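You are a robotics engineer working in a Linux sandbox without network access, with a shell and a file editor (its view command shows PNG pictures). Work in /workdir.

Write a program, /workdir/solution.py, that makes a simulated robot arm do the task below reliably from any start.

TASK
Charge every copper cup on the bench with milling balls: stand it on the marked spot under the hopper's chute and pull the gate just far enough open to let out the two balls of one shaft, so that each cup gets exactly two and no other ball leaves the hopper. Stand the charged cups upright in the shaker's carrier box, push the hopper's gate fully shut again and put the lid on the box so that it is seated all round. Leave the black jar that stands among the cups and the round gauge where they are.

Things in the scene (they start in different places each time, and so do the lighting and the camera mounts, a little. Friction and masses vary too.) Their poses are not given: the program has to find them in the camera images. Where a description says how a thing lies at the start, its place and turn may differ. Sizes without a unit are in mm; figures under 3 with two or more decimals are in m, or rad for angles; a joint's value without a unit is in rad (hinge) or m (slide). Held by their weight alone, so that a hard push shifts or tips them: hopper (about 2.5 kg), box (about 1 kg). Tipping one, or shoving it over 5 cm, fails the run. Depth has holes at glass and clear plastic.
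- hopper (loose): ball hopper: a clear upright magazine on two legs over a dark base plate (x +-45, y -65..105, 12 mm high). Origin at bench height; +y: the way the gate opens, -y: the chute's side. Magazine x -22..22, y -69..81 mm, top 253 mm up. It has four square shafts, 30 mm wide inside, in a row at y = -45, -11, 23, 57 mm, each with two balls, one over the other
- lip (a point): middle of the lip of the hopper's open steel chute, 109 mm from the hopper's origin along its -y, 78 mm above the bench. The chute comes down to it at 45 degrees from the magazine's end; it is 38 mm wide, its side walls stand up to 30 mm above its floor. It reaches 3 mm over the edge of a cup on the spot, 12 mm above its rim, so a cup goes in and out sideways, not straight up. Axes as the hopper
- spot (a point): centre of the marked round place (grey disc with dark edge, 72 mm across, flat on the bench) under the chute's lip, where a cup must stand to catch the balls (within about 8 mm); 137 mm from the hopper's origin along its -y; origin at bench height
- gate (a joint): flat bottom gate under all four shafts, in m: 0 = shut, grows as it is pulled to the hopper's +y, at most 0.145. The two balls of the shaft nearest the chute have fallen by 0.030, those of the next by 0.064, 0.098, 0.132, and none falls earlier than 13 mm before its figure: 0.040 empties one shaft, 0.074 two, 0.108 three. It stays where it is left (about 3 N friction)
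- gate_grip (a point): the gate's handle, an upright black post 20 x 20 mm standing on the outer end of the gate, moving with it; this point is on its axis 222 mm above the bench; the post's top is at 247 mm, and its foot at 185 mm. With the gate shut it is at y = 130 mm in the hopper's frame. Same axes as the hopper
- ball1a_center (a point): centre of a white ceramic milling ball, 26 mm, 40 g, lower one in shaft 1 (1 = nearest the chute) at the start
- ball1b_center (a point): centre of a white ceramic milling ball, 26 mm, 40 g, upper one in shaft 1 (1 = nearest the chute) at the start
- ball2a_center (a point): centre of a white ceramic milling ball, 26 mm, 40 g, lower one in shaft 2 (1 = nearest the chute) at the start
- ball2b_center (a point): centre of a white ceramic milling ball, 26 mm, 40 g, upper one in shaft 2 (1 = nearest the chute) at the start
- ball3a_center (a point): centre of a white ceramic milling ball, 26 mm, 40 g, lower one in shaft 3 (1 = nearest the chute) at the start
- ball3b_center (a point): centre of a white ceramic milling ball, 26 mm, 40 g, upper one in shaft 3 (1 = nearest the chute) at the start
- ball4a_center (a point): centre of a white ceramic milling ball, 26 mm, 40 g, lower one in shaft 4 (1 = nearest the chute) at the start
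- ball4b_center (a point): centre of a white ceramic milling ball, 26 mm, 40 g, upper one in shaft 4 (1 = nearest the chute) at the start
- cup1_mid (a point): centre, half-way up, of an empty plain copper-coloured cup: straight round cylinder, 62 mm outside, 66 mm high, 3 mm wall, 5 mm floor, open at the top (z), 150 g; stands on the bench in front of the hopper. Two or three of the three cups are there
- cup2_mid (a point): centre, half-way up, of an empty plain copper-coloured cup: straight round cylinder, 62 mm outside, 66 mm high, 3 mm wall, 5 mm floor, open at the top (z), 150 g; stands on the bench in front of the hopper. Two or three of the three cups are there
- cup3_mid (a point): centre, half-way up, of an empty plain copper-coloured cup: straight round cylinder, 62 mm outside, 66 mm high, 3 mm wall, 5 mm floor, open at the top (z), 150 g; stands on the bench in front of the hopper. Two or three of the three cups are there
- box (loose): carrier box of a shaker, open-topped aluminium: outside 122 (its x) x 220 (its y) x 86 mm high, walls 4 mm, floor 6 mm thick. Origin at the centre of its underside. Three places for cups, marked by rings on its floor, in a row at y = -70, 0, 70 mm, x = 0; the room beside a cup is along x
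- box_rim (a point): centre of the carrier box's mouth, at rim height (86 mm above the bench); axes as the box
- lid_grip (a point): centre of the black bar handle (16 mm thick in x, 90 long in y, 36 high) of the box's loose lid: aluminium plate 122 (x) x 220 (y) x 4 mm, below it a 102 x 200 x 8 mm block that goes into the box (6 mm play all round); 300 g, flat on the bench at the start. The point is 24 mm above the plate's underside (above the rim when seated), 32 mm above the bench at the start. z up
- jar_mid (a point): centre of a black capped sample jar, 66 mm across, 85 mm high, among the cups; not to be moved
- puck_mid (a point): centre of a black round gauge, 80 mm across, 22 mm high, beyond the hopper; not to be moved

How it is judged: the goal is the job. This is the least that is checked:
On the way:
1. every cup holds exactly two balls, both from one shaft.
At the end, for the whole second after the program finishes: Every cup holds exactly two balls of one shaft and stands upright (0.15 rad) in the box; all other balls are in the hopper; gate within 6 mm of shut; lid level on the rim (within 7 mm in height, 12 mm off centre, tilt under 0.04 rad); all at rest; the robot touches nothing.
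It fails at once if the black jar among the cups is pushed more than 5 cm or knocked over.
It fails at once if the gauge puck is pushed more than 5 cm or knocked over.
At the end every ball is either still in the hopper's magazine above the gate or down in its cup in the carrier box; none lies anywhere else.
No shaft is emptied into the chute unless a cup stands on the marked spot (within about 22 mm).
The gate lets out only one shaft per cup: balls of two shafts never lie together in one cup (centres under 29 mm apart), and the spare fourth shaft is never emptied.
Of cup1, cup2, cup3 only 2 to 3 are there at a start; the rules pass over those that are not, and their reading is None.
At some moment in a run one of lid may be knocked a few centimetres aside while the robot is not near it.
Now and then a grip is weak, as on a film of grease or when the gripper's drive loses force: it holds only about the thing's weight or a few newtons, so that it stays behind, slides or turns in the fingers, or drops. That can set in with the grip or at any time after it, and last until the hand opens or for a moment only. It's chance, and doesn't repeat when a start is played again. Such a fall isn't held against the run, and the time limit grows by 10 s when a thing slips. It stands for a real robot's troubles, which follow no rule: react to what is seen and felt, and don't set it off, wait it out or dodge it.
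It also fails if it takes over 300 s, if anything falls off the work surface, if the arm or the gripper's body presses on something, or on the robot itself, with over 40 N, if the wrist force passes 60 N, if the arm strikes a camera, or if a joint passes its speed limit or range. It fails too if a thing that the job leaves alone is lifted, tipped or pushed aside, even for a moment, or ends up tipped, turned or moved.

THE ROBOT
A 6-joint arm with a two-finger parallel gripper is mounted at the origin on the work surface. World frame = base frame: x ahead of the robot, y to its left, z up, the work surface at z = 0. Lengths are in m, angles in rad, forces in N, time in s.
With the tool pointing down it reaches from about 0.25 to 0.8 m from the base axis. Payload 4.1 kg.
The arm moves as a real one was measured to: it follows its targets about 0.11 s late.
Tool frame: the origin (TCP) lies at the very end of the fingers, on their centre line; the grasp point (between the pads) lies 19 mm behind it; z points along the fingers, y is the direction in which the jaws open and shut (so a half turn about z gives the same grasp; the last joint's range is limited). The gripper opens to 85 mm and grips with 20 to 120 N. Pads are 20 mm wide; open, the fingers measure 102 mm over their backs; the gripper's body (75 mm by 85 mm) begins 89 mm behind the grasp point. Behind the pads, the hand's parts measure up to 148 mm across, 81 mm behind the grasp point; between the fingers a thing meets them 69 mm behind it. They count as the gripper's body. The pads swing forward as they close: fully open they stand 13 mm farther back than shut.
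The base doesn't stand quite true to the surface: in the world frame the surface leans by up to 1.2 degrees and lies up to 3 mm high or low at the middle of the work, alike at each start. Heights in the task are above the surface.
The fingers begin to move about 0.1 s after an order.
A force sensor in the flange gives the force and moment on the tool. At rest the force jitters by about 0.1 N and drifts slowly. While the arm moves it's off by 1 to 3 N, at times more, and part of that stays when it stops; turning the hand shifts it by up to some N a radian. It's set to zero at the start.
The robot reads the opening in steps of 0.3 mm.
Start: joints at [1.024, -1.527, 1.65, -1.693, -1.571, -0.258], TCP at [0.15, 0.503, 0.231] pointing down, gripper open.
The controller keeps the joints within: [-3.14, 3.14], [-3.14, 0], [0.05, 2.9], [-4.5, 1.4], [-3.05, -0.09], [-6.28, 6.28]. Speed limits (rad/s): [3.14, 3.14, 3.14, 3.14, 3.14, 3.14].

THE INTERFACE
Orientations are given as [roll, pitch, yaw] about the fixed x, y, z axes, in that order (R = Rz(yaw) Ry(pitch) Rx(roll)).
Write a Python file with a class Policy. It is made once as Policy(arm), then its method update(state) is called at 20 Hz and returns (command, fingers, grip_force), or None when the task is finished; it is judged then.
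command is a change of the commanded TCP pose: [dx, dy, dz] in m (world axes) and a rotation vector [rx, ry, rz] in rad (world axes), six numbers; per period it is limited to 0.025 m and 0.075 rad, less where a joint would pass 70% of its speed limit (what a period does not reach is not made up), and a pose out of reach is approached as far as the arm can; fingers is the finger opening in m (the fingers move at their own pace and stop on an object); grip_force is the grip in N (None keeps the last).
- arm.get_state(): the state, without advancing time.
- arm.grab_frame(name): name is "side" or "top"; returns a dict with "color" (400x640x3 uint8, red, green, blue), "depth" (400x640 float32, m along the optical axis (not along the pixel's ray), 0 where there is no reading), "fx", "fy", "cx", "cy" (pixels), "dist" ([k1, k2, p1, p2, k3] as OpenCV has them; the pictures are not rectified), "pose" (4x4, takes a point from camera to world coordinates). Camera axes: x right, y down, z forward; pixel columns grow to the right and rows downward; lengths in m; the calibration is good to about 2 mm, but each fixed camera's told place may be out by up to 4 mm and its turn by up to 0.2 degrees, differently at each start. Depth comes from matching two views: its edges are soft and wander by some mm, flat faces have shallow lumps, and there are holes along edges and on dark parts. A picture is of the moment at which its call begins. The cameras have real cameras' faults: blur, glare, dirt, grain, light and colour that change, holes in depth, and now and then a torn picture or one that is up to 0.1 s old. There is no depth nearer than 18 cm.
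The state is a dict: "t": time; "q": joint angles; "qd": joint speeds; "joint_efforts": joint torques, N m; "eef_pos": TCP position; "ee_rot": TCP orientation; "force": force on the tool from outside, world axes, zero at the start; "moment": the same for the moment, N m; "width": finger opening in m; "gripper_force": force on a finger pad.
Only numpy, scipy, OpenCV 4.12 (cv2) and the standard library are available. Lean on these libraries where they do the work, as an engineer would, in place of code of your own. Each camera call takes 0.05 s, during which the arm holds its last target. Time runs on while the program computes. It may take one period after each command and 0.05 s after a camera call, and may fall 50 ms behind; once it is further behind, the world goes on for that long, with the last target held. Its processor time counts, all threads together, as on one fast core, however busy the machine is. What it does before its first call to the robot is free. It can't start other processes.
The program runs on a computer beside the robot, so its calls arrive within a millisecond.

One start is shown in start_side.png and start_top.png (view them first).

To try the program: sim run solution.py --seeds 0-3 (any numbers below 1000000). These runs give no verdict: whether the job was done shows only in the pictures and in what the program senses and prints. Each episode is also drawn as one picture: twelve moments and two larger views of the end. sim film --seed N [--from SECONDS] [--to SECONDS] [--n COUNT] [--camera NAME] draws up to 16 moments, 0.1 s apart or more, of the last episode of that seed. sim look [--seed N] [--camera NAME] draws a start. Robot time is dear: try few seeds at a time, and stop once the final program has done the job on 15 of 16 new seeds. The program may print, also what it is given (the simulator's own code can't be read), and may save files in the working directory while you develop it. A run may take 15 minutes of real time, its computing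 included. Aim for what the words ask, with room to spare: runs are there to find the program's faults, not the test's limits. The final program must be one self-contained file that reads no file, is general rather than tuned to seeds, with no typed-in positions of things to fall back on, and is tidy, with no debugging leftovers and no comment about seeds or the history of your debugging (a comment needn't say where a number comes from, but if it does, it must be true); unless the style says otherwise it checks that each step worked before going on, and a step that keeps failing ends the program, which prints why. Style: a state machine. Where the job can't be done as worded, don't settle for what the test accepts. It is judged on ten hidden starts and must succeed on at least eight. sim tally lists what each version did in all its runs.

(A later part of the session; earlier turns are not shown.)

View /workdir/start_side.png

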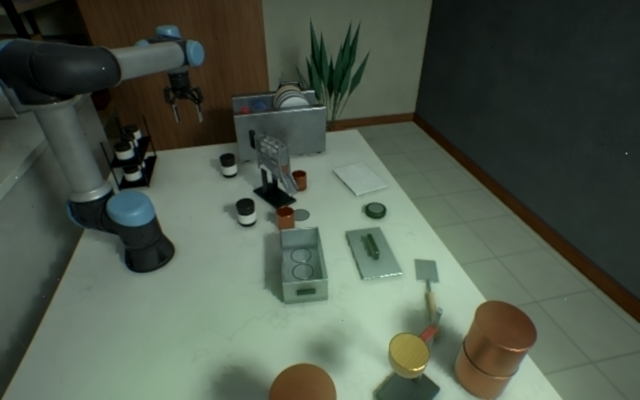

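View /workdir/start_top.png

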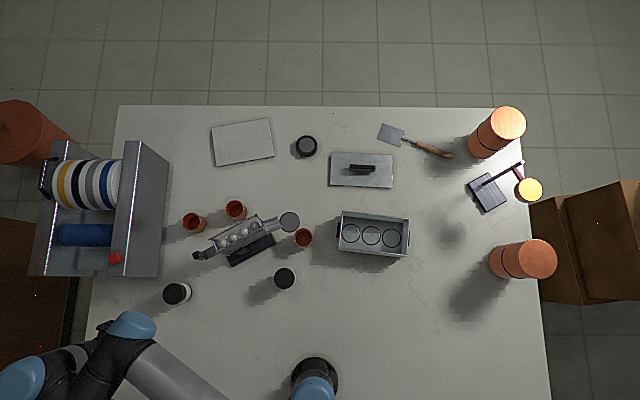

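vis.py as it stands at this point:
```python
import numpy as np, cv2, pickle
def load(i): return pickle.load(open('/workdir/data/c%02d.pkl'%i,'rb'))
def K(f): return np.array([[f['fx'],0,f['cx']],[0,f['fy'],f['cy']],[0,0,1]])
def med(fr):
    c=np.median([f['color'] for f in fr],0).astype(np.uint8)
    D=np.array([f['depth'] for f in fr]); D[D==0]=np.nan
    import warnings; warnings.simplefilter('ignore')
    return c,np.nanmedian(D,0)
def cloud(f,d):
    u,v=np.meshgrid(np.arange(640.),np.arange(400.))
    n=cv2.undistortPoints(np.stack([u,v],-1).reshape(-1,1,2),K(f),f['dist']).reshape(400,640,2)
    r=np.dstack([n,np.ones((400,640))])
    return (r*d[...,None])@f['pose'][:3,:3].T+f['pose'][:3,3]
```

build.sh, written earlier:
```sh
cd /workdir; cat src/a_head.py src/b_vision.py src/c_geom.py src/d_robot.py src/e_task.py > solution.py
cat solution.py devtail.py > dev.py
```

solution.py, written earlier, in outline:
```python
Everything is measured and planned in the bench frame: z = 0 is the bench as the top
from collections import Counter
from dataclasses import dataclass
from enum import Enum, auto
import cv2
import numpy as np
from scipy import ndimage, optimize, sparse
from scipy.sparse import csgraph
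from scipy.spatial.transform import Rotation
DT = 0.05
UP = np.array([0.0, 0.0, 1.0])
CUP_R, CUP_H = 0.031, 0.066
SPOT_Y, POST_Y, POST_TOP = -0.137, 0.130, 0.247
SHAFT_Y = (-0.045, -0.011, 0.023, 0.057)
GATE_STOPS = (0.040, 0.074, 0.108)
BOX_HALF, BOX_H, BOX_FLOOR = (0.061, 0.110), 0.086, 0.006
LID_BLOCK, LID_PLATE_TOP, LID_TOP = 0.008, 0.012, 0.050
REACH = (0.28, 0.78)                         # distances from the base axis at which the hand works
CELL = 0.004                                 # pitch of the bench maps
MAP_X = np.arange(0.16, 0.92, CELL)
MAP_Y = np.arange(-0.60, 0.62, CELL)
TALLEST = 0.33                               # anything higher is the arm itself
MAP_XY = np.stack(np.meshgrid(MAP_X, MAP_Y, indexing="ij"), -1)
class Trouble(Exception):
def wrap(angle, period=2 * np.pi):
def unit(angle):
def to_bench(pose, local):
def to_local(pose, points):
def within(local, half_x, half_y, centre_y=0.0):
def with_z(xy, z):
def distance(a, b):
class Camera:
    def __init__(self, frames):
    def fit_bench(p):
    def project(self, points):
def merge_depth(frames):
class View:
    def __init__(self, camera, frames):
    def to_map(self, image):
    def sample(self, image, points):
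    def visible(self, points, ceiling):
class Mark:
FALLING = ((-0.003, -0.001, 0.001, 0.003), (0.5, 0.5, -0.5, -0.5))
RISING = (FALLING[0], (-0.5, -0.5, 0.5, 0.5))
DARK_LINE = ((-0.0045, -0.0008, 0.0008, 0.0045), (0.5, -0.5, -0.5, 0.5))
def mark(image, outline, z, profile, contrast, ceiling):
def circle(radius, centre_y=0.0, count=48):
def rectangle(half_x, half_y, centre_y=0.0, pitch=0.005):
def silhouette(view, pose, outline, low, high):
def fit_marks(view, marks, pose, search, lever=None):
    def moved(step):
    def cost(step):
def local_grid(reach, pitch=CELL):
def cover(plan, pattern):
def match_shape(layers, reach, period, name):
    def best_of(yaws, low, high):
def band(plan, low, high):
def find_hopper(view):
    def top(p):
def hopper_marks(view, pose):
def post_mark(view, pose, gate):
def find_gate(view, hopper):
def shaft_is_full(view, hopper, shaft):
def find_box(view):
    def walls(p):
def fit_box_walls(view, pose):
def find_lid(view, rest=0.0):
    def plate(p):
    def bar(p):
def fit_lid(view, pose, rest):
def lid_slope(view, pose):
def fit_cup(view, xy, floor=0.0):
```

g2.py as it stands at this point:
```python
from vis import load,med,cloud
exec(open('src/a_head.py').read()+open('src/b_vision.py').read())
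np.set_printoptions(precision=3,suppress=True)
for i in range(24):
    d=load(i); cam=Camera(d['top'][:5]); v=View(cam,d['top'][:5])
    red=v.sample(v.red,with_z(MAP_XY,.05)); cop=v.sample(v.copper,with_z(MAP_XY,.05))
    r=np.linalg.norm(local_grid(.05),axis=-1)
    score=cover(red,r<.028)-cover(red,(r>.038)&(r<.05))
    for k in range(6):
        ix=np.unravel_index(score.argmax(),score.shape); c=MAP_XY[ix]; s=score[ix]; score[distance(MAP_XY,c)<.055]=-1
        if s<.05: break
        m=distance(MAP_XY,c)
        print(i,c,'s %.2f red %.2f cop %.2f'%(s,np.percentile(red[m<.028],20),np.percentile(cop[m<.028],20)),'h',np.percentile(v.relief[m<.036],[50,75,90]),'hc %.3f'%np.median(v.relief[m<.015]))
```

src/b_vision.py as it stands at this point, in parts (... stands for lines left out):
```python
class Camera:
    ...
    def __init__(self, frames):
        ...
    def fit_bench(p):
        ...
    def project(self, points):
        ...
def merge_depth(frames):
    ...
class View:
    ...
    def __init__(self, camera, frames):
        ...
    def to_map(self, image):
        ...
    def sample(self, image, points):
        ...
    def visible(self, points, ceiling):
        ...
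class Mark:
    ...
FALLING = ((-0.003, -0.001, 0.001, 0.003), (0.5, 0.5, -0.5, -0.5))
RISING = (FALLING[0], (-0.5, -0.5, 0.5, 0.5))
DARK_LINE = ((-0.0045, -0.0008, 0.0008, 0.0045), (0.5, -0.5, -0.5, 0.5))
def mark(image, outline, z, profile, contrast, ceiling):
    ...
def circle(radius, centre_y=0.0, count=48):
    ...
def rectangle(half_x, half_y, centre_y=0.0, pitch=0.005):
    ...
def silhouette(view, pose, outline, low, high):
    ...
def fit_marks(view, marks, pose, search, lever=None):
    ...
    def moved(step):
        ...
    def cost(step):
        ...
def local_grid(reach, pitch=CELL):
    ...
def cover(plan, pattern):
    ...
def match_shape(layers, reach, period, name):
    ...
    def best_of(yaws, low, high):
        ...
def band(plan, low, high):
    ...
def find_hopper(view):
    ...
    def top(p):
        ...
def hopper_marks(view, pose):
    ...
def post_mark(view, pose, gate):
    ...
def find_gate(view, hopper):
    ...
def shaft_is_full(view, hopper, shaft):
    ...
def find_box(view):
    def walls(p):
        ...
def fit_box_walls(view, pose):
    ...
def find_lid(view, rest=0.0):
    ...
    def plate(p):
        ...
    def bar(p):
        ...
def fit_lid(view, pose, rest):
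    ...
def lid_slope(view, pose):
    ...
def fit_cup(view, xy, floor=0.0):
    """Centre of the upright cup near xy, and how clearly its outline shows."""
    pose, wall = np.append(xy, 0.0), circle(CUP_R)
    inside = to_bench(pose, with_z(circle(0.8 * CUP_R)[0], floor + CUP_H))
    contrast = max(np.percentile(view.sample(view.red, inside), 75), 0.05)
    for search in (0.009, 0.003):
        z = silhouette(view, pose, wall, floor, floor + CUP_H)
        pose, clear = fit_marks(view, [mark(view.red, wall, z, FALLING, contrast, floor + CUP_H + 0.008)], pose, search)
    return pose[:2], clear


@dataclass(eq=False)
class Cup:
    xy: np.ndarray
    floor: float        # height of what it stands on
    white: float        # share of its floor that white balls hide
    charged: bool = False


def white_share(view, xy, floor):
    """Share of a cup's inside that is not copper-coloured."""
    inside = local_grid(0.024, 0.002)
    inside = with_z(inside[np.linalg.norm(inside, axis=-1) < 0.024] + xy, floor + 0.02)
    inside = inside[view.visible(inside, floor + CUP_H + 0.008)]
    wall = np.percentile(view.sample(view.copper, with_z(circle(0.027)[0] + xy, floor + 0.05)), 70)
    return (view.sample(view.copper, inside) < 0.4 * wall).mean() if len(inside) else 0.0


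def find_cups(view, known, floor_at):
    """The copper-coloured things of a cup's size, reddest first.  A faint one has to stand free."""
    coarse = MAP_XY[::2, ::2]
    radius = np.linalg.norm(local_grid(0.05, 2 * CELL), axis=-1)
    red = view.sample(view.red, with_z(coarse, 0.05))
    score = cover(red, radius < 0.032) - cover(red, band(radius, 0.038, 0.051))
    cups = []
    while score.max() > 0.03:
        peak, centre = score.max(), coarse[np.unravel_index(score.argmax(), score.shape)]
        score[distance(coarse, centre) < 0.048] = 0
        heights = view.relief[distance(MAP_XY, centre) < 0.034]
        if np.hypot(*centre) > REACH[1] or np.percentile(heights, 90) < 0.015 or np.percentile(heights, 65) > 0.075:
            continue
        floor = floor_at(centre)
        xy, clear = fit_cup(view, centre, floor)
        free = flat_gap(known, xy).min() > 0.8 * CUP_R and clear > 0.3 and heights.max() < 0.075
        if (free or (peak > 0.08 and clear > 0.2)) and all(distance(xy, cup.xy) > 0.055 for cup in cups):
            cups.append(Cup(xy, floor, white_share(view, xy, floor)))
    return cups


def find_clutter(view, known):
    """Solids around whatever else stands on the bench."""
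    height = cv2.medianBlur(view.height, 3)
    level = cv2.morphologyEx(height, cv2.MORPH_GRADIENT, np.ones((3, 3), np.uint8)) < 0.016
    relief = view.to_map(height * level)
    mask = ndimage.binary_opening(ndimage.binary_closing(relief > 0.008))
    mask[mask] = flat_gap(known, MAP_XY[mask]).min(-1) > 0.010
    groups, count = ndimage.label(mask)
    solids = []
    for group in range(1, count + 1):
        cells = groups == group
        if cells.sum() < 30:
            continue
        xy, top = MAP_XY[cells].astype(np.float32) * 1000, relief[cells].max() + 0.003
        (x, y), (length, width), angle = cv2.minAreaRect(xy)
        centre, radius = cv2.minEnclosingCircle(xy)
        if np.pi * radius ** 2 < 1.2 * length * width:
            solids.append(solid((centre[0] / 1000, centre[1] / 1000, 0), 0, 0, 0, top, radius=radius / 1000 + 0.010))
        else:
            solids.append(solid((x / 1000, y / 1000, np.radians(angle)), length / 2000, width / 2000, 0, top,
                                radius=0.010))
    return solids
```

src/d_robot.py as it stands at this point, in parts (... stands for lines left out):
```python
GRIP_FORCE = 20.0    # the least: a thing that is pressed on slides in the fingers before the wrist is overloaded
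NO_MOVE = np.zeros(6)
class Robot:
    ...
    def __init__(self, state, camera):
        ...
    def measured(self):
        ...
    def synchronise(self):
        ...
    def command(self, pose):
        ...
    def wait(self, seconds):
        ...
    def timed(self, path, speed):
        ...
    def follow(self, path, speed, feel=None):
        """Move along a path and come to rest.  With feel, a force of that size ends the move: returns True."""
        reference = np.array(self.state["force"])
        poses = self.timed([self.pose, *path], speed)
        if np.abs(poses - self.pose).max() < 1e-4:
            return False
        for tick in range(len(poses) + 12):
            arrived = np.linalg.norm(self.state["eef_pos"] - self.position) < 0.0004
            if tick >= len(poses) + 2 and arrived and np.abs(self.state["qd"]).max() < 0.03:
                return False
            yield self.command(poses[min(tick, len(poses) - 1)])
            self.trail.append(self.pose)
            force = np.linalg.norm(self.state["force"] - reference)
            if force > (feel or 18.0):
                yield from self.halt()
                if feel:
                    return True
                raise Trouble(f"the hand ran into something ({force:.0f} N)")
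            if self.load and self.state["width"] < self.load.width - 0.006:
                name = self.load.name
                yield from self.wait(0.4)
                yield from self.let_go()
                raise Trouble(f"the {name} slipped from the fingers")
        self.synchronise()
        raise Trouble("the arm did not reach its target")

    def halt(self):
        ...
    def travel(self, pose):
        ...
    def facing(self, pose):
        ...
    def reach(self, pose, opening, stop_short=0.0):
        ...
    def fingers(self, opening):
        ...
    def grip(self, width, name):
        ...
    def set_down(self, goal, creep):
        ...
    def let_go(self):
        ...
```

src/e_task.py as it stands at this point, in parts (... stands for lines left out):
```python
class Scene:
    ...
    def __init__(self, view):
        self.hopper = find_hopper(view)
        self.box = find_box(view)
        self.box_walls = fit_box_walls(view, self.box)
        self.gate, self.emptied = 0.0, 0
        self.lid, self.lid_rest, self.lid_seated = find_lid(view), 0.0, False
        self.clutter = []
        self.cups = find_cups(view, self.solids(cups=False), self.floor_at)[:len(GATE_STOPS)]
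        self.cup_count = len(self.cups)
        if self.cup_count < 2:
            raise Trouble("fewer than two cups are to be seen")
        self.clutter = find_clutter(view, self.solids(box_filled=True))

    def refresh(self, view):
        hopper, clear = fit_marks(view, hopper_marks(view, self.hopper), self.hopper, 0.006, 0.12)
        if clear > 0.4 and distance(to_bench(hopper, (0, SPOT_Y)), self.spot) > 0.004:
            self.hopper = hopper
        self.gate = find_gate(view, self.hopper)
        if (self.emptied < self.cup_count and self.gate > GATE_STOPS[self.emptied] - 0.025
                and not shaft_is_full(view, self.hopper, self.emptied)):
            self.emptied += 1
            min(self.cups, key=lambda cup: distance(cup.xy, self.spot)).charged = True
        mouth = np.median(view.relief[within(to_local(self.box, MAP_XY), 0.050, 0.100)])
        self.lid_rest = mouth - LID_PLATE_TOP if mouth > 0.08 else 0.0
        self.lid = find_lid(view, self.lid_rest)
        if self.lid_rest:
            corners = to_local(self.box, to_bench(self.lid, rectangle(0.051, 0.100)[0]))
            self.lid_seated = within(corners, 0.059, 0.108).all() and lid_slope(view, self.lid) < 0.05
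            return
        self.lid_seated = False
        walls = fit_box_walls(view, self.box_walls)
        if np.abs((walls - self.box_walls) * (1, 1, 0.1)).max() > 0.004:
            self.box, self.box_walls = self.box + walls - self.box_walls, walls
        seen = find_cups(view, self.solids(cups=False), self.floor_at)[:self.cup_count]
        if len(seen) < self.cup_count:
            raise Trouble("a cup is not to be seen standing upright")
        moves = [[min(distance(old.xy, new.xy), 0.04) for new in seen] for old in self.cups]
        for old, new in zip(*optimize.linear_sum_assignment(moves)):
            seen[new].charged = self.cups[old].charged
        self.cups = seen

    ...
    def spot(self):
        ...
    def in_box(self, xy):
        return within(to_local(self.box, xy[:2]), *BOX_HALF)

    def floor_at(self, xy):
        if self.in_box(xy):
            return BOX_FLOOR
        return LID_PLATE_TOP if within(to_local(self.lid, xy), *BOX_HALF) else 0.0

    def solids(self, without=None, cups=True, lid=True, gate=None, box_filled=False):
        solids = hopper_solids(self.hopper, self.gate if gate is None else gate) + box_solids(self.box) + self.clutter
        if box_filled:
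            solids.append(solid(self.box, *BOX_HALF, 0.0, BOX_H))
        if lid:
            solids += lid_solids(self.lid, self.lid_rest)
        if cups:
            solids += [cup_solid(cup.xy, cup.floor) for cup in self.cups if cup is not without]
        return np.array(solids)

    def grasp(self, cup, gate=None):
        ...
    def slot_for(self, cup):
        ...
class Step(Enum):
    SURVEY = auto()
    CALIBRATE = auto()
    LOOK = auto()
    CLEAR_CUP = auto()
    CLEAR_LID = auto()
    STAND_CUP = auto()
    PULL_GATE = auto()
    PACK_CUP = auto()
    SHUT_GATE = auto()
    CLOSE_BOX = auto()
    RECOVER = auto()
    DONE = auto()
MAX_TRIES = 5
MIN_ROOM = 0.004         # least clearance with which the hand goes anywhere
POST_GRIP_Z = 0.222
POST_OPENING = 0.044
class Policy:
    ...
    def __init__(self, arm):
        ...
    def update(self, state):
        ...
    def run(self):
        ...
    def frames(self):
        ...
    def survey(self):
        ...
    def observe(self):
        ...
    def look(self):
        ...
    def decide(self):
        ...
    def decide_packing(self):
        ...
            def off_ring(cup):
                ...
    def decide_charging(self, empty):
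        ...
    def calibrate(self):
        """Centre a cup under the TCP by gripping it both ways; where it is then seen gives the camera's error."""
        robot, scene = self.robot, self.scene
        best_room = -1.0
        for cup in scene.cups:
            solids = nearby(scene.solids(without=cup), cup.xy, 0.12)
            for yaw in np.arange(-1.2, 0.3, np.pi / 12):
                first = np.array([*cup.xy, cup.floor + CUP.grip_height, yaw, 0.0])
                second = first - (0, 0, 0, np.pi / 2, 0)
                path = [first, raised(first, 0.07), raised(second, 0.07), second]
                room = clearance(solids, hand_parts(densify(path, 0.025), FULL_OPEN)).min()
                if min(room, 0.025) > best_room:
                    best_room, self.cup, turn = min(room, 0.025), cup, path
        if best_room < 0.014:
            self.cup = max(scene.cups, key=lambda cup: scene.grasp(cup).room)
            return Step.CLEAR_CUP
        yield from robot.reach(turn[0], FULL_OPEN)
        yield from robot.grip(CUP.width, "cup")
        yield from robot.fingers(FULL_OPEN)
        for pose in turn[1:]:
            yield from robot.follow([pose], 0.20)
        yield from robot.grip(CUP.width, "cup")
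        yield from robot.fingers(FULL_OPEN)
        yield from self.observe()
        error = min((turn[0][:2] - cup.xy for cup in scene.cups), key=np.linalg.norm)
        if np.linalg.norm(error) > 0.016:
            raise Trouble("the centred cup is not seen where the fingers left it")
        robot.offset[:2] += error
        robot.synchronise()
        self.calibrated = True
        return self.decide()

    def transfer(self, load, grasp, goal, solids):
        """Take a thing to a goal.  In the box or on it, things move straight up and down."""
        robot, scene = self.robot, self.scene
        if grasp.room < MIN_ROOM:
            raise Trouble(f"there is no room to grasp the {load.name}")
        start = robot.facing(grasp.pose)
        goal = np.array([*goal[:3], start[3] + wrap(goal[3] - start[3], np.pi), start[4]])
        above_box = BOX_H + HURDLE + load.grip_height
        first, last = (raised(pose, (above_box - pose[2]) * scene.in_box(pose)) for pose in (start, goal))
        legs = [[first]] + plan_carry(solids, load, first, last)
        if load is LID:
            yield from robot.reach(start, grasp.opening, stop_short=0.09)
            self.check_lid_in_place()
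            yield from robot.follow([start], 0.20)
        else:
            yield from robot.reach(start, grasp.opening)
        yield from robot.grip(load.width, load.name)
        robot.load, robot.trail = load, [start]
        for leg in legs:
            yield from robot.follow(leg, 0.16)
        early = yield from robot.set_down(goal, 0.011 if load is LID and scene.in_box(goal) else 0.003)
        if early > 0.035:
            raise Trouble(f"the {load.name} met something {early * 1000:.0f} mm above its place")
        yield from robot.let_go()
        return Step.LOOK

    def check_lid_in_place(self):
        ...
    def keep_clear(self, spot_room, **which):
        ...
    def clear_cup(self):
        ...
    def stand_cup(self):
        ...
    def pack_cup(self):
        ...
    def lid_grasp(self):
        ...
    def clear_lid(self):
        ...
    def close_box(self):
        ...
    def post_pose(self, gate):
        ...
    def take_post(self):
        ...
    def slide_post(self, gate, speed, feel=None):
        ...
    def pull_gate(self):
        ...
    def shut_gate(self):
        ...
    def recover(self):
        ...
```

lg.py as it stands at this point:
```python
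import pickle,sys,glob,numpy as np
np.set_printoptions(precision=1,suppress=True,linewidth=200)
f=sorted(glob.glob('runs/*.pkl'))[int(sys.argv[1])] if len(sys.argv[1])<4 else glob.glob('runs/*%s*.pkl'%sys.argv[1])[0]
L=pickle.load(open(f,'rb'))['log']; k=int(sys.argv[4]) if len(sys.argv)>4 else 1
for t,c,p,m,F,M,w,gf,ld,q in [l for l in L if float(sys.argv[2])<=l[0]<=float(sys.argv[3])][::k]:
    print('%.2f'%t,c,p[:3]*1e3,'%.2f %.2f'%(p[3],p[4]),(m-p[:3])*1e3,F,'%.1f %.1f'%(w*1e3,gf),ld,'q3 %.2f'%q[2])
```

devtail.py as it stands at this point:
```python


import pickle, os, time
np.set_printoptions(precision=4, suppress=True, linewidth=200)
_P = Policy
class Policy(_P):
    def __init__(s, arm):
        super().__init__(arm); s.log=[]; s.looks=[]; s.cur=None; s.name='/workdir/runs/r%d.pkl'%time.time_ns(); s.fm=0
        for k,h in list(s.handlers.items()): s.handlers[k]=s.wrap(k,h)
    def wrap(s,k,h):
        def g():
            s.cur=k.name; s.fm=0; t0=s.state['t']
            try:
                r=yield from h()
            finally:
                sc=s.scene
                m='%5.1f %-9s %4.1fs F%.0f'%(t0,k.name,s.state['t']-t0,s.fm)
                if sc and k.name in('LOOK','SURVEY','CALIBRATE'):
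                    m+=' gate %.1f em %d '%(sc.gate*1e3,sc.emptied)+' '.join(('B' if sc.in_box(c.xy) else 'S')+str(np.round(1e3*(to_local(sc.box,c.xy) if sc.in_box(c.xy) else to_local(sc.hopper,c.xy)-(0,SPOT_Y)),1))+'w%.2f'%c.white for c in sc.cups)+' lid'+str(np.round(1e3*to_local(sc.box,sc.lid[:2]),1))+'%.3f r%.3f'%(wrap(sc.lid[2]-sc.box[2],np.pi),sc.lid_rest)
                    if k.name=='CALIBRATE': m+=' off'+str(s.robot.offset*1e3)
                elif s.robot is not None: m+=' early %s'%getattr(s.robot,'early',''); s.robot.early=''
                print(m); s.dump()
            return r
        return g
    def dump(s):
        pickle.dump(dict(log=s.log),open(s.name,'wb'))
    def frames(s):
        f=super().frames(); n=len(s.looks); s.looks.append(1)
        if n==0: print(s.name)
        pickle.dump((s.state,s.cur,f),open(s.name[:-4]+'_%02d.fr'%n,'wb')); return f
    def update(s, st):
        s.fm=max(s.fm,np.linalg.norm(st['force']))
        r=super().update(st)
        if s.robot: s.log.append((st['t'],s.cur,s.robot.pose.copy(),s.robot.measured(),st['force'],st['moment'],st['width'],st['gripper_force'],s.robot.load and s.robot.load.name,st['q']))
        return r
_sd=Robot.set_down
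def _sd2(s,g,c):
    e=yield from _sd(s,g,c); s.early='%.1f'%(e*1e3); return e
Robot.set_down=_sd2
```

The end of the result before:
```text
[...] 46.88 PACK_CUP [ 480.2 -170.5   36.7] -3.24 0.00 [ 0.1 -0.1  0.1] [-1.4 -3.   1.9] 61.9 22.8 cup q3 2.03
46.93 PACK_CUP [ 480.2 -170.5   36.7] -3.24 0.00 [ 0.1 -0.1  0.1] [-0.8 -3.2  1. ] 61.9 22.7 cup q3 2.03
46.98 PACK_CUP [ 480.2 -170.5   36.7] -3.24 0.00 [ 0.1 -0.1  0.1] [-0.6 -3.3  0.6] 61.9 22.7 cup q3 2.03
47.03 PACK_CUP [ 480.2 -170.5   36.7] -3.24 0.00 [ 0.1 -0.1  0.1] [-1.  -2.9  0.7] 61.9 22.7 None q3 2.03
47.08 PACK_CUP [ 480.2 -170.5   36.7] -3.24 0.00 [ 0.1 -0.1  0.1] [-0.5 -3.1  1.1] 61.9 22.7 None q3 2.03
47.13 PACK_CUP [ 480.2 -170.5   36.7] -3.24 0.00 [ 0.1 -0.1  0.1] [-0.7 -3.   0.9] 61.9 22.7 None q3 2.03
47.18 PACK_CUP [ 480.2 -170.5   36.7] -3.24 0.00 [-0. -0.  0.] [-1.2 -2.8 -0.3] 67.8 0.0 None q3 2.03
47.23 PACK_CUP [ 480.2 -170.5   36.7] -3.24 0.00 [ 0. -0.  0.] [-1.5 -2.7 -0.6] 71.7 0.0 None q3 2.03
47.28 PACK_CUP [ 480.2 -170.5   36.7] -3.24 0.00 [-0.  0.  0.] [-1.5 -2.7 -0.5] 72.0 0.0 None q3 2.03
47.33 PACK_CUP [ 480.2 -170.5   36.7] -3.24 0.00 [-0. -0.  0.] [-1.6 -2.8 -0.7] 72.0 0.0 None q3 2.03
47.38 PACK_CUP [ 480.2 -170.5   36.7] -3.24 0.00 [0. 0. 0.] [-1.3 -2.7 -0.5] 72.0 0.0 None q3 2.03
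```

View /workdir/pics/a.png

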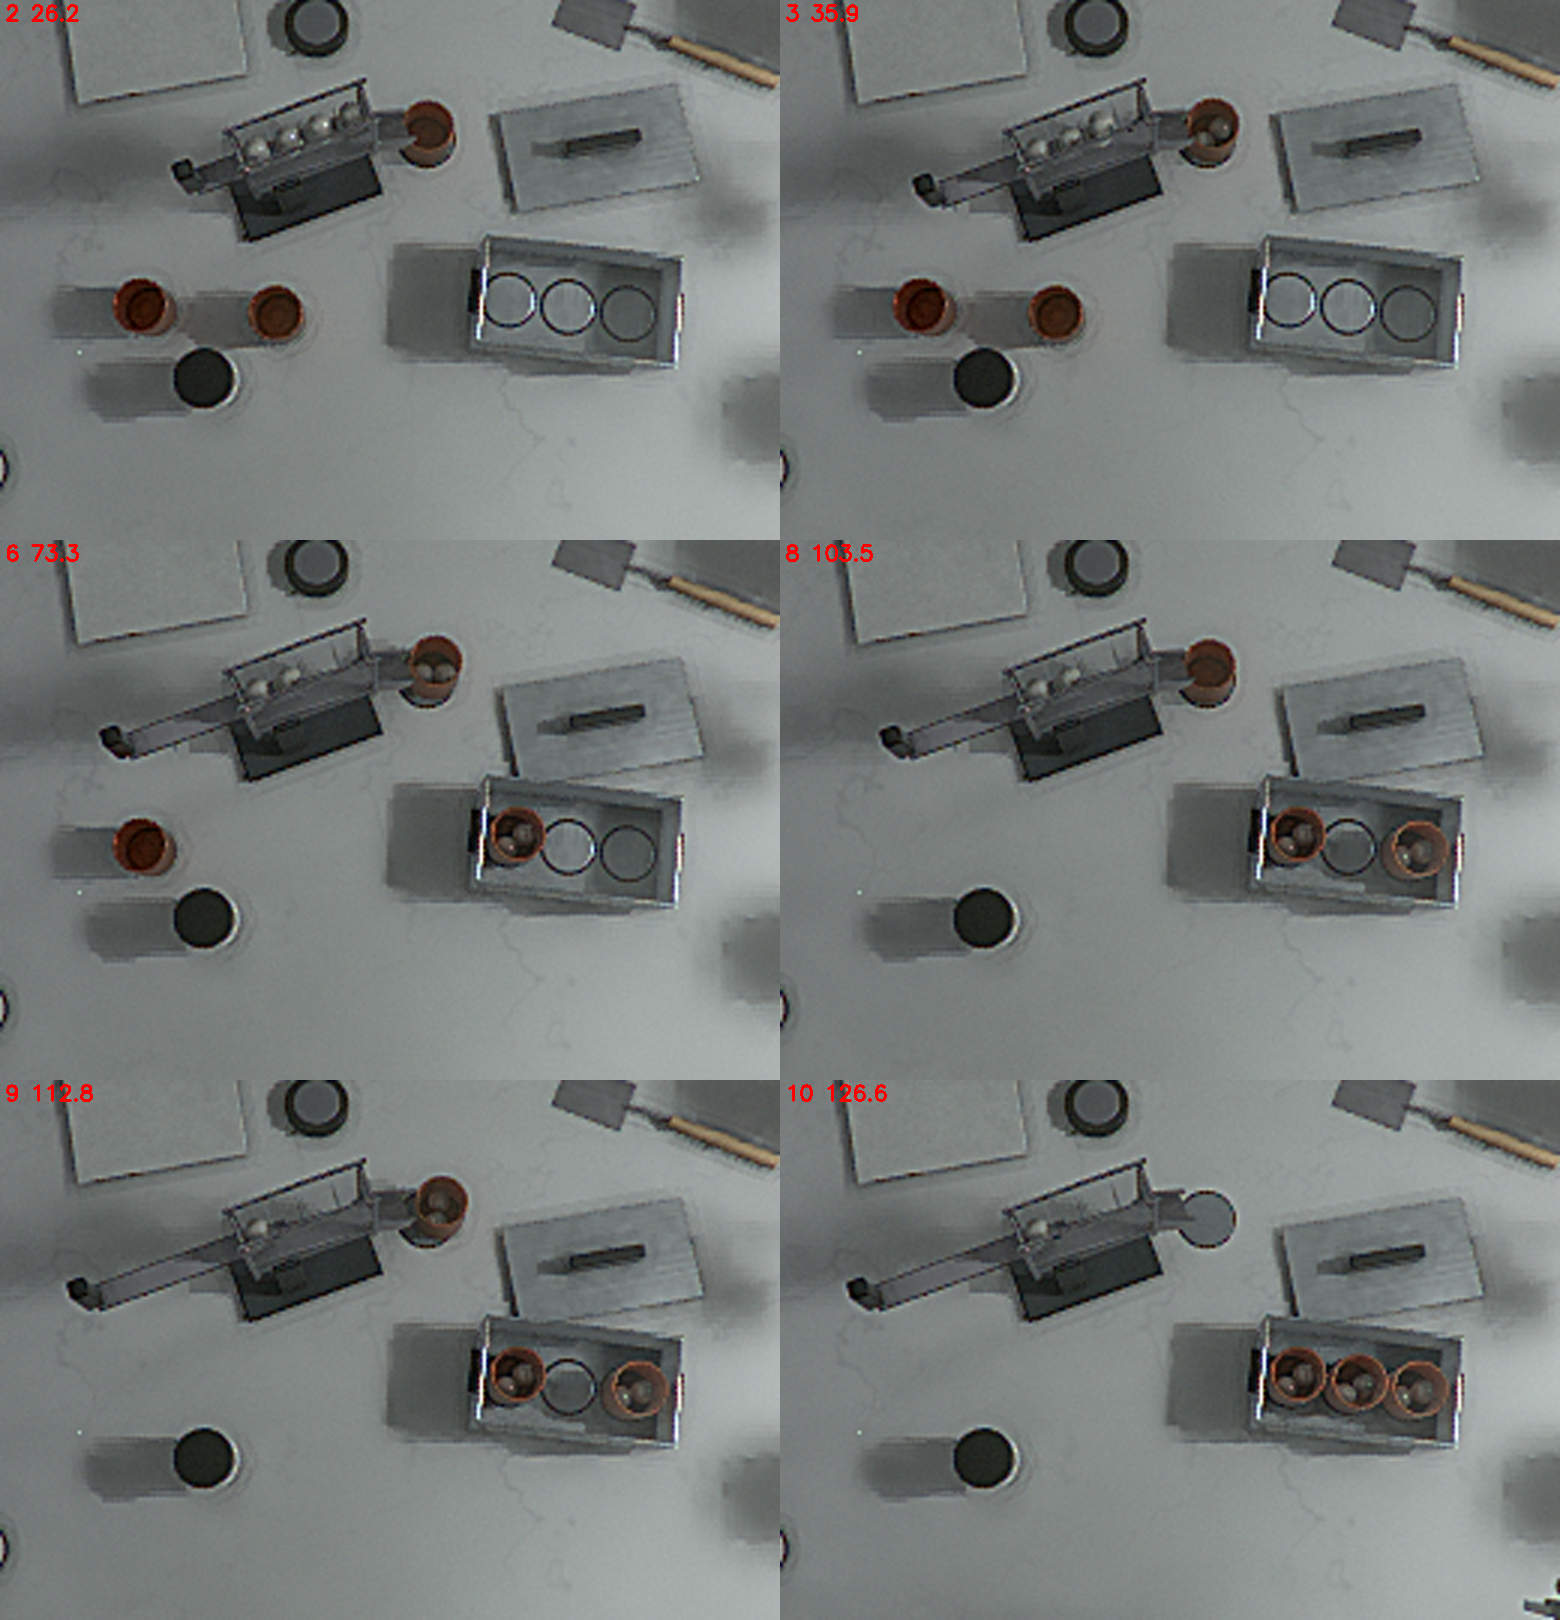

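```bash
cd /workdir; python3 - <<'E'
s=open('src/b_vision.py').read()
a=s.index("    coarse = MAP_XY[::2, ::2]\n    radius"); b=s.index("        heights = view.relief[dist")
s=s[:a]+'''    radius = np.linalg.norm(local_grid(0.044), axis=-1)
    red = view.sample(view.red, with_z(MAP_XY, 0.06))
    score = cover(red, band(radius, 0.021, 0.031)) - cover(red, band(radius, 0.035, 0.043))
    cups = []
    while score.max() > 0.03:
        peak, centre = score.max(), MAP_XY[np.unravel_index(score.argmax(), score.shape)]
        score[distance(MAP_XY, centre) < 0.050] = 0
'''+s[b:]
s=s.replace("circle(0.8 * CUP_R)","circle(0.9 * CUP_R)").replace("            continue\n        floor = floor_at(centre)\n        xy, clear = fit_cup(view, centre, floor)\n","            continue\n        floor = floor_at(centre)\n        xy, clear = fit_cup(view, centre, floor)\n        DBG.append((round(float(peak),2),round(float(clear),2)))\n")
s+="DBG=[]\n"
open('src/b_vision.py','w').write(s)
s=open('src/d_robot.py').read()
s=s.replace("self.position) < 0.0004","self.position) < 0.0015").replace(".max() < 0.03:",".max() < 0.02:")
open('src/d_robot.py','w').write(s)
s=open('src/e_task.py').read()
s=s.replace("        robot.synchronise()\n        self.calibrated","        robot.pose[:2] -= error\n        self.calibrated")
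open('src/e_task.py','w').write(s)
E
bash build.sh
cat > g5.py <<'E'
from vis import load
from solution import *
import time,glob,pickle,sys
np.set_printoptions(precision=1,suppress=True,linewidth=200)
def depthin(v,c):
    p=local_grid(.016,.002); p=p[np.linalg.norm(p,axis=-1)<.016]; return v.sample(v.height,with_z(p+c.xy,c.floor+.03)).mean()-c.floor
if len(sys.argv)<2:
  for i in range(24):
    d=load(i); cam=Camera(d['top'][:5]); v=View(cam,d['top'][:5]); sc=Scene(v); DBG.clear(); t=time.process_time()
    n=len(find_cups(v,sc.solids(cups=False),sc.floor_at)); print(i,n,DBG,'%.2f'%(time.process_time()-t),np.array([depthin(v,c)*1e3 for c in sc.cups]))
for r in sorted(glob.glob('runs/*.pkl'))[-1:]:
    sc=None
    for f in sorted(glob.glob(r[:-4]+'_*.fr')):
        st,cur,fr=pickle.load(open(f,'rb'))
        if sc is None: cam=Camera(fr); sc=Scene(View(cam,fr)); continue
        v=View(cam,fr); DBG.clear()
        try: sc.refresh(v)
        except Trouble as e: print(e)
        print(f[-5:],DBG,[((to_local(sc.box,c.xy)*1e3),c.charged,round(float(c.white),2),round(float(depthin(v,c))*1e3)) for c in sc.cups if c.charged or distance(c.xy,sc.spot)<.03])
E
python3 g5.py
```

```text
0 2 [(0.22, 0.47), (0.1, 0.52), (0.05, 0.32), (0.04, 0.29)] 0.10 [3.8 8.6]
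1 2 [(0.29, 0.4), (0.27, 0.43), (0.04, 0.14)] 0.07 [5.3 2.9]
2 2 [(0.29, 0.4), (0.27, 0.42), (0.06, 0.25), (0.05, 0.23), (0.03, 0.24), (0.03, 0.32)] 0.12 [4.2 5.9]
3 3 [(0.29, 0.44), (0.28, 0.45), (0.27, 0.52), (0.09, 0.04), (0.05, 0.2), (0.05, 0.07), (0.04, 0.0)] 0.12 [4.9 3.8 5.6]
4 3 [(0.31, 0.45), (0.29, 0.45), (0.28, 0.42), (0.04, 0.2), (0.03, 0.35)] 0.09 [6.3 3.4 3.4]
5 2 [(0.27, 0.42), (0.25, 0.39), (0.03, 0.18)] 0.08 [4.7 2.1]
6 2 [(0.31, 0.5), (0.3, 0.43), (0.03, 0.19), (0.03, 0.23)] 0.10 [5.  6.2]
7 2 [(0.24, 0.46), (0.23, 0.47), (0.05, 0.21), (0.04, 0.26), (0.04, 0.29), (0.04, 0.06)] 0.11 [3.6 5.9]
8 4 [(0.28, 0.45), (0.27, 0.41), (0.25, 0.49), (0.05, 0.21), (0.05, 0.31), (0.04, 0.13), (0.03, 0.21)] 0.15 [5.2 4.5 6.5]
9 3 [(0.28, 0.46), (0.28, 0.39), (0.26, 0.44)] 0.08 [6.1 4.4 6. ]
10 4 [(0.37, 0.43), (0.36, 0.43), (0.35, 0.49), (0.05, 0.29), (0.04, 0.0), (0.03, 0.31)] 0.13 [5.3 4.8 4.1]
11 2 [(0.23, 0.44), (0.2, 0.46), (0.03, 0.22)] 0.07 [5.8 7. ]
12 3 [(0.29, 0.4), (0.28, 0.47), (0.27, 0.42), (0.04, 0.2), (0.04, 0.19), (0.04, 0.18), (0.03, 0.19), (0.03, 0.23)] 0.12 [6.6 6.2 4.7]
13 3 [(0.31, 0.45), (0.3, 0.47), (0.28, 0.57), (0.04, 0.16), (0.03, 0.16)] 0.10 [7.3 5.  2.3]
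14 3 [(0.31, 0.52), (0.3, 0.45), (0.28, 0.42), (0.05, 0.06), (0.04, 0.27), (0.03, 0.2), (0.03, 0.27)] 0.13 [3.8 5.  6.4]
15 3 [(0.33, 0.45), (0.28, 0.5), (0.26, 0.55), (0.04, 0.19), (0.03, 0.22), (0.03, 0.11)] 0.11 [8.3 7.9 3. ]
16 3 [(0.29, 0.52), (0.28, 0.46), (0.26, 0.51), (0.03, 0.26), (0.03, 0.22)] 0.09 [4.8 8.1 7.7]
17 3 [(0.27, 0.44), (0.25, 0.56), (0.24, 0.38), (0.05, 0.32), (0.05, 0.3), (0.03, 0.23), (0.03, 0.24), (0.03, 0.03)] 0.15 [5.6 4.7 5.5]
18 2 [(0.25, 0.47), (0.24, 0.46), (0.04, 0.16)] 0.07 [6.4 7.1]
19 3 [(0.27, 0.42), (0.24, 0.52), (0.21, 0.6), (0.04, 0.24), (0.04, 0.06), (0.03, 0.21), (0.03, 0.14), (0.03, 0.25), (0.03, 0.25)] 0.15 [5.  4.5 6.3]
20 3 [(0.35, 0.42), (0.32, 0.46), (0.05, 0.22), (0.04, 0.18), (0.03, 0.36)] 0.10 [5.5 4.2 1.5]
21 3 [(0.41, 0.45), (0.34, 0.47), (0.34, 0.54), (0.05, 0.02), (0.04, 0.24), (0.03, 0.3)] 0.11 [5.8 7.1 5.4]
22 3 [(0.32, 0.42), (0.32, 0.39), (0.27, 0.42), (0.08, 0.16), (0.06, 0.26), (0.05, 0.23), (0.05, 0.23), (0.05, 0.09), (0.04, 0.06), (0.04, 0.21), (0.03, 0.28)] 0.18 [5.6 7.2 5.9]
23 4 [(0.35, 0.48), (0.33, 0.48), (0.32, 0.51), (0.06, 0.04), (0.05, 0.32), (0.04, 0.24), (0.04, 0.24), (0.03, 0.34), (0.03, 0.26)] 0.15 [6.2 3.4 4.6]
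01.fr [(0.29, 0.46), (0.28, 0.45), (0.27, 0.51), (0.09, 0.27), (0.05, 0.21), (0.05, 0.05), (0.04, 0.0)] []
02.fr [(0.28, 0.47), (0.27, 0.45), (0.21, 0.38), (0.05, 0.19), (0.05, 0.07), (0.05, 0.2), (0.04, 0.0)] [(array([180.7, 190.3]), False, 0.13, 7)]
03.fr [(0.28, 0.47), (0.27, 0.45), (0.19, 0.48), (0.09, 0.04), (0.05, 0.18), (0.05, 0.07), (0.05, 0.2), (0.04, 0.06)] [(array([184.9, 184.1]), True, 0.5, 21)]
04.fr [(0.29, 0.42), (0.29, 0.47), (0.27, 0.45), (0.05, 0.11), (0.05, 0.09), (0.04, 0.0), (0.04, 0.14), (0.04, 0.1)] [(array([ 0.8, 66.7]), True, 0.62, 17)]
05.fr [(0.29, 0.42), (0.28, 0.48), (0.21, 0.46), (0.05, 0.1), (0.04, 0.0), (0.04, 0.16)] [(array([ 0.7, 66.8]), True, 0.6, 17), (array([183.5, 188.5]), False, 0.08, 7)]
06.fr [(0.29, 0.42), (0.28, 0.47), (0.22, 0.45), (0.05, 0.11), (0.04, 0.0), (0.04, 0.17)] [(array([ 0.8, 66.8]), True, 0.6, 17), (array([188.3, 181.1]), True, 0.59, 19)]
07.fr [(0.29, 0.41), (0.28, 0.47), (0.2, 0.45), (0.09, 0.24), (0.05, 0.16), (0.04, 0.0), (0.04, 0.14), (0.04, 0.11), (0.03, 0.23), (0.03, 0.12)] [(array([ 0.8, 66.7]), True, 0.6, 17), (array([ -0. , -68.7]), True, 0.62, 21)]
08.fr [(0.29, 0.41), (0.2, 0.48), (0.2, 0.45), (0.09, 0.08), (0.04, 0.0), (0.04, 0.15), (0.03, 0.23), (0.03, 0.11)] [(array([ 0.8, 66.7]), True, 0.6, 18), (array([183.5, 188.7]), False, 0.09, 8), (array([ -0.2, -68.7]), True, 0.6, 20)]
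09.fr [(0.29, 0.41), (0.2, 0.48), (0.2, 0.45), (0.04, 0.0), (0.04, 0.14), (0.03, 0.24), (0.03, 0.11)] [(array([ 0.8, 66.7]), True, 0.58, 17), (array([188.6, 174.1]), True, 0.36, 21), (array([ -0.1, -68.8]), True, 0.61, 20)]
10.fr [(0.25, 0.39), (0.19, 0.31), (0.17, 0.42), (0.06, 0.12), (0.04, 0.0), (0.04, 0.11), (0.04, 0.14), (0.03, 0.1)] [(array([ 0.7, 66.7]), True, 0.58, 17), (array([ 0.1, -1.4]), True, 0.51, 19), (array([ -0. , -68.8]), True, 0.61, 19)]
11.fr [(0.25, 0.38), (0.18, 0.31), (0.17, 0.43), (0.09, 0.08), (0.05, 0.1), (0.04, 0.0), (0.04, 0.14), (0.03, 0.1), (0.03, 0.1), (0.03, 0.26)] [(array([ 0.6, 66.8]), True, 0.6, 18), (array([-0.1, -1.4]), True, 0.52, 19), (array([ -0. , -68.8]), True, 0.6, 20)]
12.fr [(0.25, 0.39), (0.19, 0.32), (0.17, 0.43), (0.09, 0.24), (0.05, 0.13), (0.04, 0.0), (0.04, 0.2), (0.03, 0.11), (0.03, 0.12), (0.03, 0.27)] [(array([ 0.7, 66.7]), True, 0.56, 17), (array([-0.1, -1.3]), True, 0.51, 19), (array([  0. , -68.7]), True, 0.63, 22)]
13.fr [(0.25, 0.39), (0.19, 0.32), (0.17, 0.41), (0.09, 0.08), (0.05, 0.09), (0.04, 0.0), (0.04, 0.16), (0.03, 0.09), (0.03, 0.11)] [(array([ 0.6, 66.8]), True, 0.57, 18), (array([-0. , -1.2]), True, 0.51, 20), (array([  0.1, -68.8]), True, 0.64, 19)]
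14.fr [(0.25, 0.4), (0.18, 0.31), (0.17, 0.42), (0.09, 0.25), (0.04, 0.0), (0.04, 0.17), (0.04, 0.12), (0.03, 0.28)] [(array([ 0.7, 66.8]), True, 0.59, 18), (array([-0.1, -1.4]), True, 0.52, 18), (array([ -0. , -68.8]), True, 0.63, 21)]
```

```bash
cd /workdir; python3 - <<'E'
s=open('src/b_vision.py').read()
a=s.index("@dataclass(eq=False)"); b=s.index("def find_clutter")
s=s[:a]+'''@dataclass(eq=False)
class Cup:
    xy: np.ndarray
    floor: float        # height of what it stands on
    fill: float         # mean height of its inside: about 5 mm when empty, 20 mm with two balls
    charged: bool = False


def cup_fill(view, xy, floor):
    inside = local_grid(0.016, 0.002)
    inside = with_z(inside[np.linalg.norm(inside, axis=-1) < 0.016] + xy, floor + 0.03)
    return view.sample(view.height, inside).mean() - floor


def is_hollow_ring(view, xy):
    """Whether depth shows a free-standing wall all round a low middle."""
    normals = circle(1.0, count=12)[0]
    wall = view.sample(view.height, with_z(xy + normals[:, None] * np.arange(0.022, 0.036, 0.003)[:, None], 0.05))
    beyond = view.sample(view.height, with_z(xy + 0.052 * normals, 0.03))
    return band(wall.max(1), 0.016, 0.075).sum() >= 10 and cup_fill(view, xy, 0.0) < 0.012 and np.median(beyond) < 0.008


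def find_cups(view, floor_at, expected=()):
    """The standing cups, reddest first.  One that haze makes faint must be expected or show its shape."""
    radius = np.linalg.norm(local_grid(0.044), axis=-1)
    red = view.sample(view.red, with_z(MAP_XY, 0.06))
    score = cover(red, band(radius, 0.021, 0.031)) - cover(red, band(radius, 0.035, 0.043))
    cups = []
    while score.max() > 0.03:
        peak, centre = score.max(), MAP_XY[np.unravel_index(score.argmax(), score.shape)]
        score[distance(MAP_XY, centre) < 0.050] = 0
        heights = view.relief[distance(MAP_XY, centre) < 0.034]
        if np.hypot(*centre) > REACH[1] or np.percentile(heights, 90) < 0.015 or np.percentile(heights, 65) > 0.075:
            continue
        if peak > 0.12 or any(distance(centre, xy) < 0.022 for xy in expected) or is_hollow_ring(view, centre):
            floor = floor_at(centre)
            xy, clear = fit_cup(view, centre, floor)
            if clear > 0.18 and all(distance(xy, cup.xy) > 0.055 for cup in cups):
                cups.append(Cup(xy, floor, cup_fill(view, xy, floor)))
    return cups


'''+s[b:]
s=s.replace("DBG=[]\n","")
open('src/b_vision.py','w').write(s)
s=open('src/e_task.py').read()
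s=s.replace("find_cups(view, self.solids(cups=False), self.floor_at)[:len(GATE_STOPS)]","find_cups(view, self.floor_at)[:len(GATE_STOPS)]")
s=s.replace("        seen = find_cups(view, self.solids(cups=False), self.floor_at)[:self.cup_count]","        seen = find_cups(view, self.floor_at, [cup.xy for cup in self.cups] + self.sent_to)[:self.cup_count]")
s=s.replace("        self.clutter = []\n","        self.clutter = []\n        self.sent_to = []       # where a cup was last put down\n")
s=s.replace("without=None, cups=True, lid=True","without=None, lid=True").replace('''        if cups:
            solids += [cup_solid(cup.xy, cup.floor) for cup in self.cups if cup is not without]
        return np.array(solids)''','''        return np.array(solids + [cup_solid(cup.xy, cup.floor) for cup in self.cups if cup is not without])''')
s=s.replace("        yield from robot.let_go()\n        return Step.LOOK","        yield from robot.let_go()\n        scene.sent_to = [goal[:2]] if load is CUP else []\n        return Step.LOOK")
open('src/e_task.py','w').write(s)
E
sed -i "s/'w%.2f'%c.white/'f%.0f%s'%(c.fill*1e3,'*'*c.charged)/" devtail.py
bash build.sh
cat > g5.py <<'E'
from vis import load
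from solution import *
import time,glob,pickle,sys
np.set_printoptions(precision=1,suppress=True,linewidth=200)
for i in range(24):
    d=load(i); cam=Camera(d['top'][:5]); v=View(cam,d['top'][:5]); sc=Scene(v)
    n=len(find_cups(v,sc.floor_at)); print(i,n,[int(is_hollow_ring(v,c.xy+.002)) for c in sc.cups],end='; ')
E
python3 g5.py; time sim run dev.py --seeds 0-1
```

```text
0 2 [1, 1]; 1 2 [1, 1]; 2 2 [1, 1]; 3 3 [1, 1, 1]; 4 3 [1, 1, 1]; 5 2 [1, 1]; 6 2 [1, 1]; 7 2 [1, 1]; 8 3 [1, 1, 1]; 9 3 [1, 1, 1]; 10 3 [1, 1, 1]; 11 2 [1, 1]; 12 3 [1, 1, 1]; 13 3 [1, 1, 1]; 14 3 [1, 1, 1]; 15 3 [1, 1, 1]; 16 3 [1, 1, 1]; 17 3 [1, 1, 1]; 18 2 [1, 1]; 19 3 [1, 1, 1]; 20 2 [1, 1]; 21 3 [1, 1, 1]; 22 3 [1, 1, 1]; 23 3 [1, 1, 1]; seed 0: ran (160.77 s, 8.22 s of it while the program computed)
  peaks (forces smoothed over 0.04 s; joint_speed as a share of its limit): {'wrist_N': 11.61, 'joint_speed': 0.57}
  printed:
    /workdir/runs/r1799225410491998698.pkl
      0.0 SURVEY     0.1s F0 gate 0.0 em 0 S[-173.4  135.2]f4 S[-63.  400.8]f9 lid[228.1 146.3]-0.397 r0.000
      0.1 CALIBRATE 12.9s F14 gate 0.1 em 0 S[-173.4  135.2]f3 S[-57.2 402.2]f7 lid[227.9 146.6]-0.407 r0.000 off[-5.3742 -2.6697  0.7013]
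     12.9 CLEAR_LID  4.3s F15 early 
    17.2 s: the lid is no longer where it was seen (in CLEAR_LID)
     17.2 RECOVER    0.7s F13 early 
     17.9 LOOK       2.6s F15 gate 0.1 em 0 S[-173.4  135.1]f4 S[-57.2 402.2]f8 lid[228.4 147.1]-0.402 r0.000
     20.5 CLEAR_LID  3.5s F14 early 
    24.1 s: the lid is no longer where it was seen (in CLEAR_LID)
     24.1 RECOVER    0.7s F13 early 
     24.8 LOOK       2.6s F14 gate 0.1 em 0 S[-173.4  135.1]f3 S[-57.1 402.2]f5 lid[228.4 147.5]-0.395 r0.000
     27.4 CLEAR_LID  3.5s F14 early 
    30.9 s: the lid is no longer where it was seen (in CLEAR_LID)
     30.9 RECOVER    0.7s F13 early 
     31.6 LOOK       2.6s F14 gate 0.1 em 0 S[-173.4  135.2]f4 S[-57.2 402.2]f7 lid[228.3 147.2]-0.404 r0.000
     34.2 CLEAR_LID  3.5s F15 early 
    37.7 s: the lid is no longer where it was seen (in CLEAR_LID)
     37.7 RECOVER    0.7s F14 early 
     38.5 LOOK       2.6s F15 gate 0.2 em 0 S[-173.5  135.1]f4 S[-57.1 402.3]f8 lid[228.3 146.8]-0.392 r0.000
     41.0 CLEAR_LID  7.8s F14 early 0.2
     48.9 LOOK       2.8s F14 gate 0.1 em 0 S[-173.5  135.1]f4 S[-57.2 402.3]f7 lid[199.9  45. ]-0.443 r0.000
     51.6 STAND_CUP  9.5s F15 early -4.0
     61.1 LOOK       3.5s F15 gate 0.1 em 0 S[-0.9 -5.4]f5 S[-57.1 402.2]f8 lid[204.2  35. ]-0.380 r0.000
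     64.7 STAND_CUP  7.1s F16 early 0.1
     71.7 LOOK       3.5s F15 gate 0.1 em 0 S[-1.3  0.7]f6 S[-57.1 402.3]f6 lid[204.   34.5]-0.385 r0.000
     75.2 PULL_GATE  5.8s F13 early 
     81.1 LOOK       2.3s F9 gate 38.3 em 1 S[  0.4 -17.4]f22* S[-57.2 402.2]f6 lid[203.8  34.5]-0.382 r0.000
     83.4 PACK_CUP  11.2s F17 early 3.6
     94.6 LOOK       2.3s F14 gate 38.4 em 1 B[-1.2 66.4]f20* S[-57.2 402.2]f8 lid[203.7  34.7]-0.404 r0.000
     97.0 STAND_CUP 11.9s F15 early 0.6
    108.8 LOOK       3.5s F15 gate 38.3 em 1 B[-1.3 66.4]f20* S[-1.1 -1.7]f5 lid[203.8  34.6]-0.383 r0.000
    112.3 PULL_GATE  5.7s F13 early 
    118.1 LOOK       2.2s F8 gate 72.5 em 2 B[-1.2 66.4]f19* S[ -0.9 -13.9]f19* lid[204.1  34.6]-0.366 r0.000
    120.3 PACK_CUP  12.3s F14 early 1.0
    132.6 LOOK       2.2s F14 gate 72.6 em 2 B[-1.1 66.3]f19* B[ -1.2 -68.1]f19* lid[203.7  34.6]-0.403 r0.000
    134.9 SHUT_GATE  7.4s F14 early 
    142.2 LOOK       2.3s F9 gate -0.8 em 2 B[-1.2 66.3]f19* B[ -1.2 -68.1]f21* lid[203.9  34.6]-0.371 r0.000
    144.6 CLOSE_BOX 12.2s F9 early 0.5
    156.8 LOOK       2.1s F5 gate -0.8 em 2 B[-1.2 66.3]f19* B[ -1.2 -68.1]f21* lid[-0.3  3.3]-0.006 r0.079
    Done: 2 cups charged and packed, gate shut, lid seated.
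seed 1: ran (114.53 s, 5.83 s of it while the program computed)
  peaks (forces smoothed over 0.04 s; joint_speed as a share of its limit): {'wrist_N': 9.31, 'joint_speed': 0.57}
  printed:
    /workdir/runs/r1799225410474618522.pkl
      0.0 SURVEY     0.1s F0 gate 0.0 em 0 S[-63.2  11.8]f6 S[-142.3  -50.6]f3 lid[275.5 174. ]-0.040 r0.000
      0.1 CALIBRATE 14.2s F9 gate -0.9 em 0 S[-63.5  11.6]f6 S[-139.2  -43.3]f3 lid[275.7 174.4]-0.022 r0.000 off[ 1.8379 -7.7312  0.    ]
     14.2 STAND_CUP  7.5s F11 early 0.4
     21.7 LOOK       3.1s F6 gate -0.9 em 0 S[-139.2  -43.3]f2 S[-3.1  0.3]f4 lid[275.8 174.2]-0.043 r0.000
     24.8 PULL_GATE  5.8s F5 early 
     30.7 LOOK       1.8s F5 gate 37.9 em 1 S[-139.2  -43.2]f3 S[-1.6 -4.5]f19* lid[275.8 174.9]-0.030 r0.000
     32.5 PACK_CUP  12.5s F10 early 1.8
     44.9 LOOK       2.3s F4 gate 38.1 em 1 S[-139.2  -43.3]f2 B[-0.6 68.1]f19* lid[251.3 138.2]-0.043 r0.000
     47.3 STAND_CUP  8.5s F10 early -0.1
     55.8 LOOK       3.1s F6 gate 37.9 em 1 S[-2.9 -1.2]f5 B[-0.6 68.1]f17* lid[251.3 137. ]-0.036 r0.000
     58.9 PULL_GATE  5.7s F5 early 
     64.5 LOOK       1.8s F5 gate 70.9 em 2 B[-0.6 67.9]f17* S[-2.8 -8.7]f18* lid[251.3 138.2]-0.050 r0.000
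     66.3 PACK_CUP  13.0s F9 early 2.2
     79.3 LOOK       2.2s F4 gate 71.4 em 2 B[-0.6 67.7]f18* B[  0.  -68.2]f21* lid[251.3 138.1]-0.046 r0.000
     81.6 SHUT_GATE  7.5s F12 early 
     89.1 LOOK       1.9s F4 gate -2.0 em 2 B[-0.6 68.1]f19* B[  0.  -68.2]f22* lid[251.3 138.5]-0.042 r0.000
     91.0 CLOSE_BOX  4.4s F4 early 
    95.4 s: the lid is no longer where it was seen (in CLOSE_BOX)
     95.4 RECOVER    0.8s F1 early 
     96.1 LOOK       2.7s F4 gate -1.9 em 2 B[-0.6 68. ]f18* B[  0.  -68.2]f22* lid[251.2 138. ]-0.047 r0.000
     98.8 CLOSE_BOX 11.8s F12 early 0.7
    110.6 LOOK       2.0s F4 gate -1.7 em 2 B[-0.6 68. ]f18* B[  0.  -68.2]f22* lid[1.  1.3]0.025 r0.078
    Done: 2 cups charged and packed, gate shut, lid seated.
seed 0 drawn, picture: /workdir/pics/film_28_0.png
seed 1 drawn, picture: /workdir/pics/film_28_1.png
2 run

real	2m55.097s
user	0m0.029s
sys	0m0.004s
```

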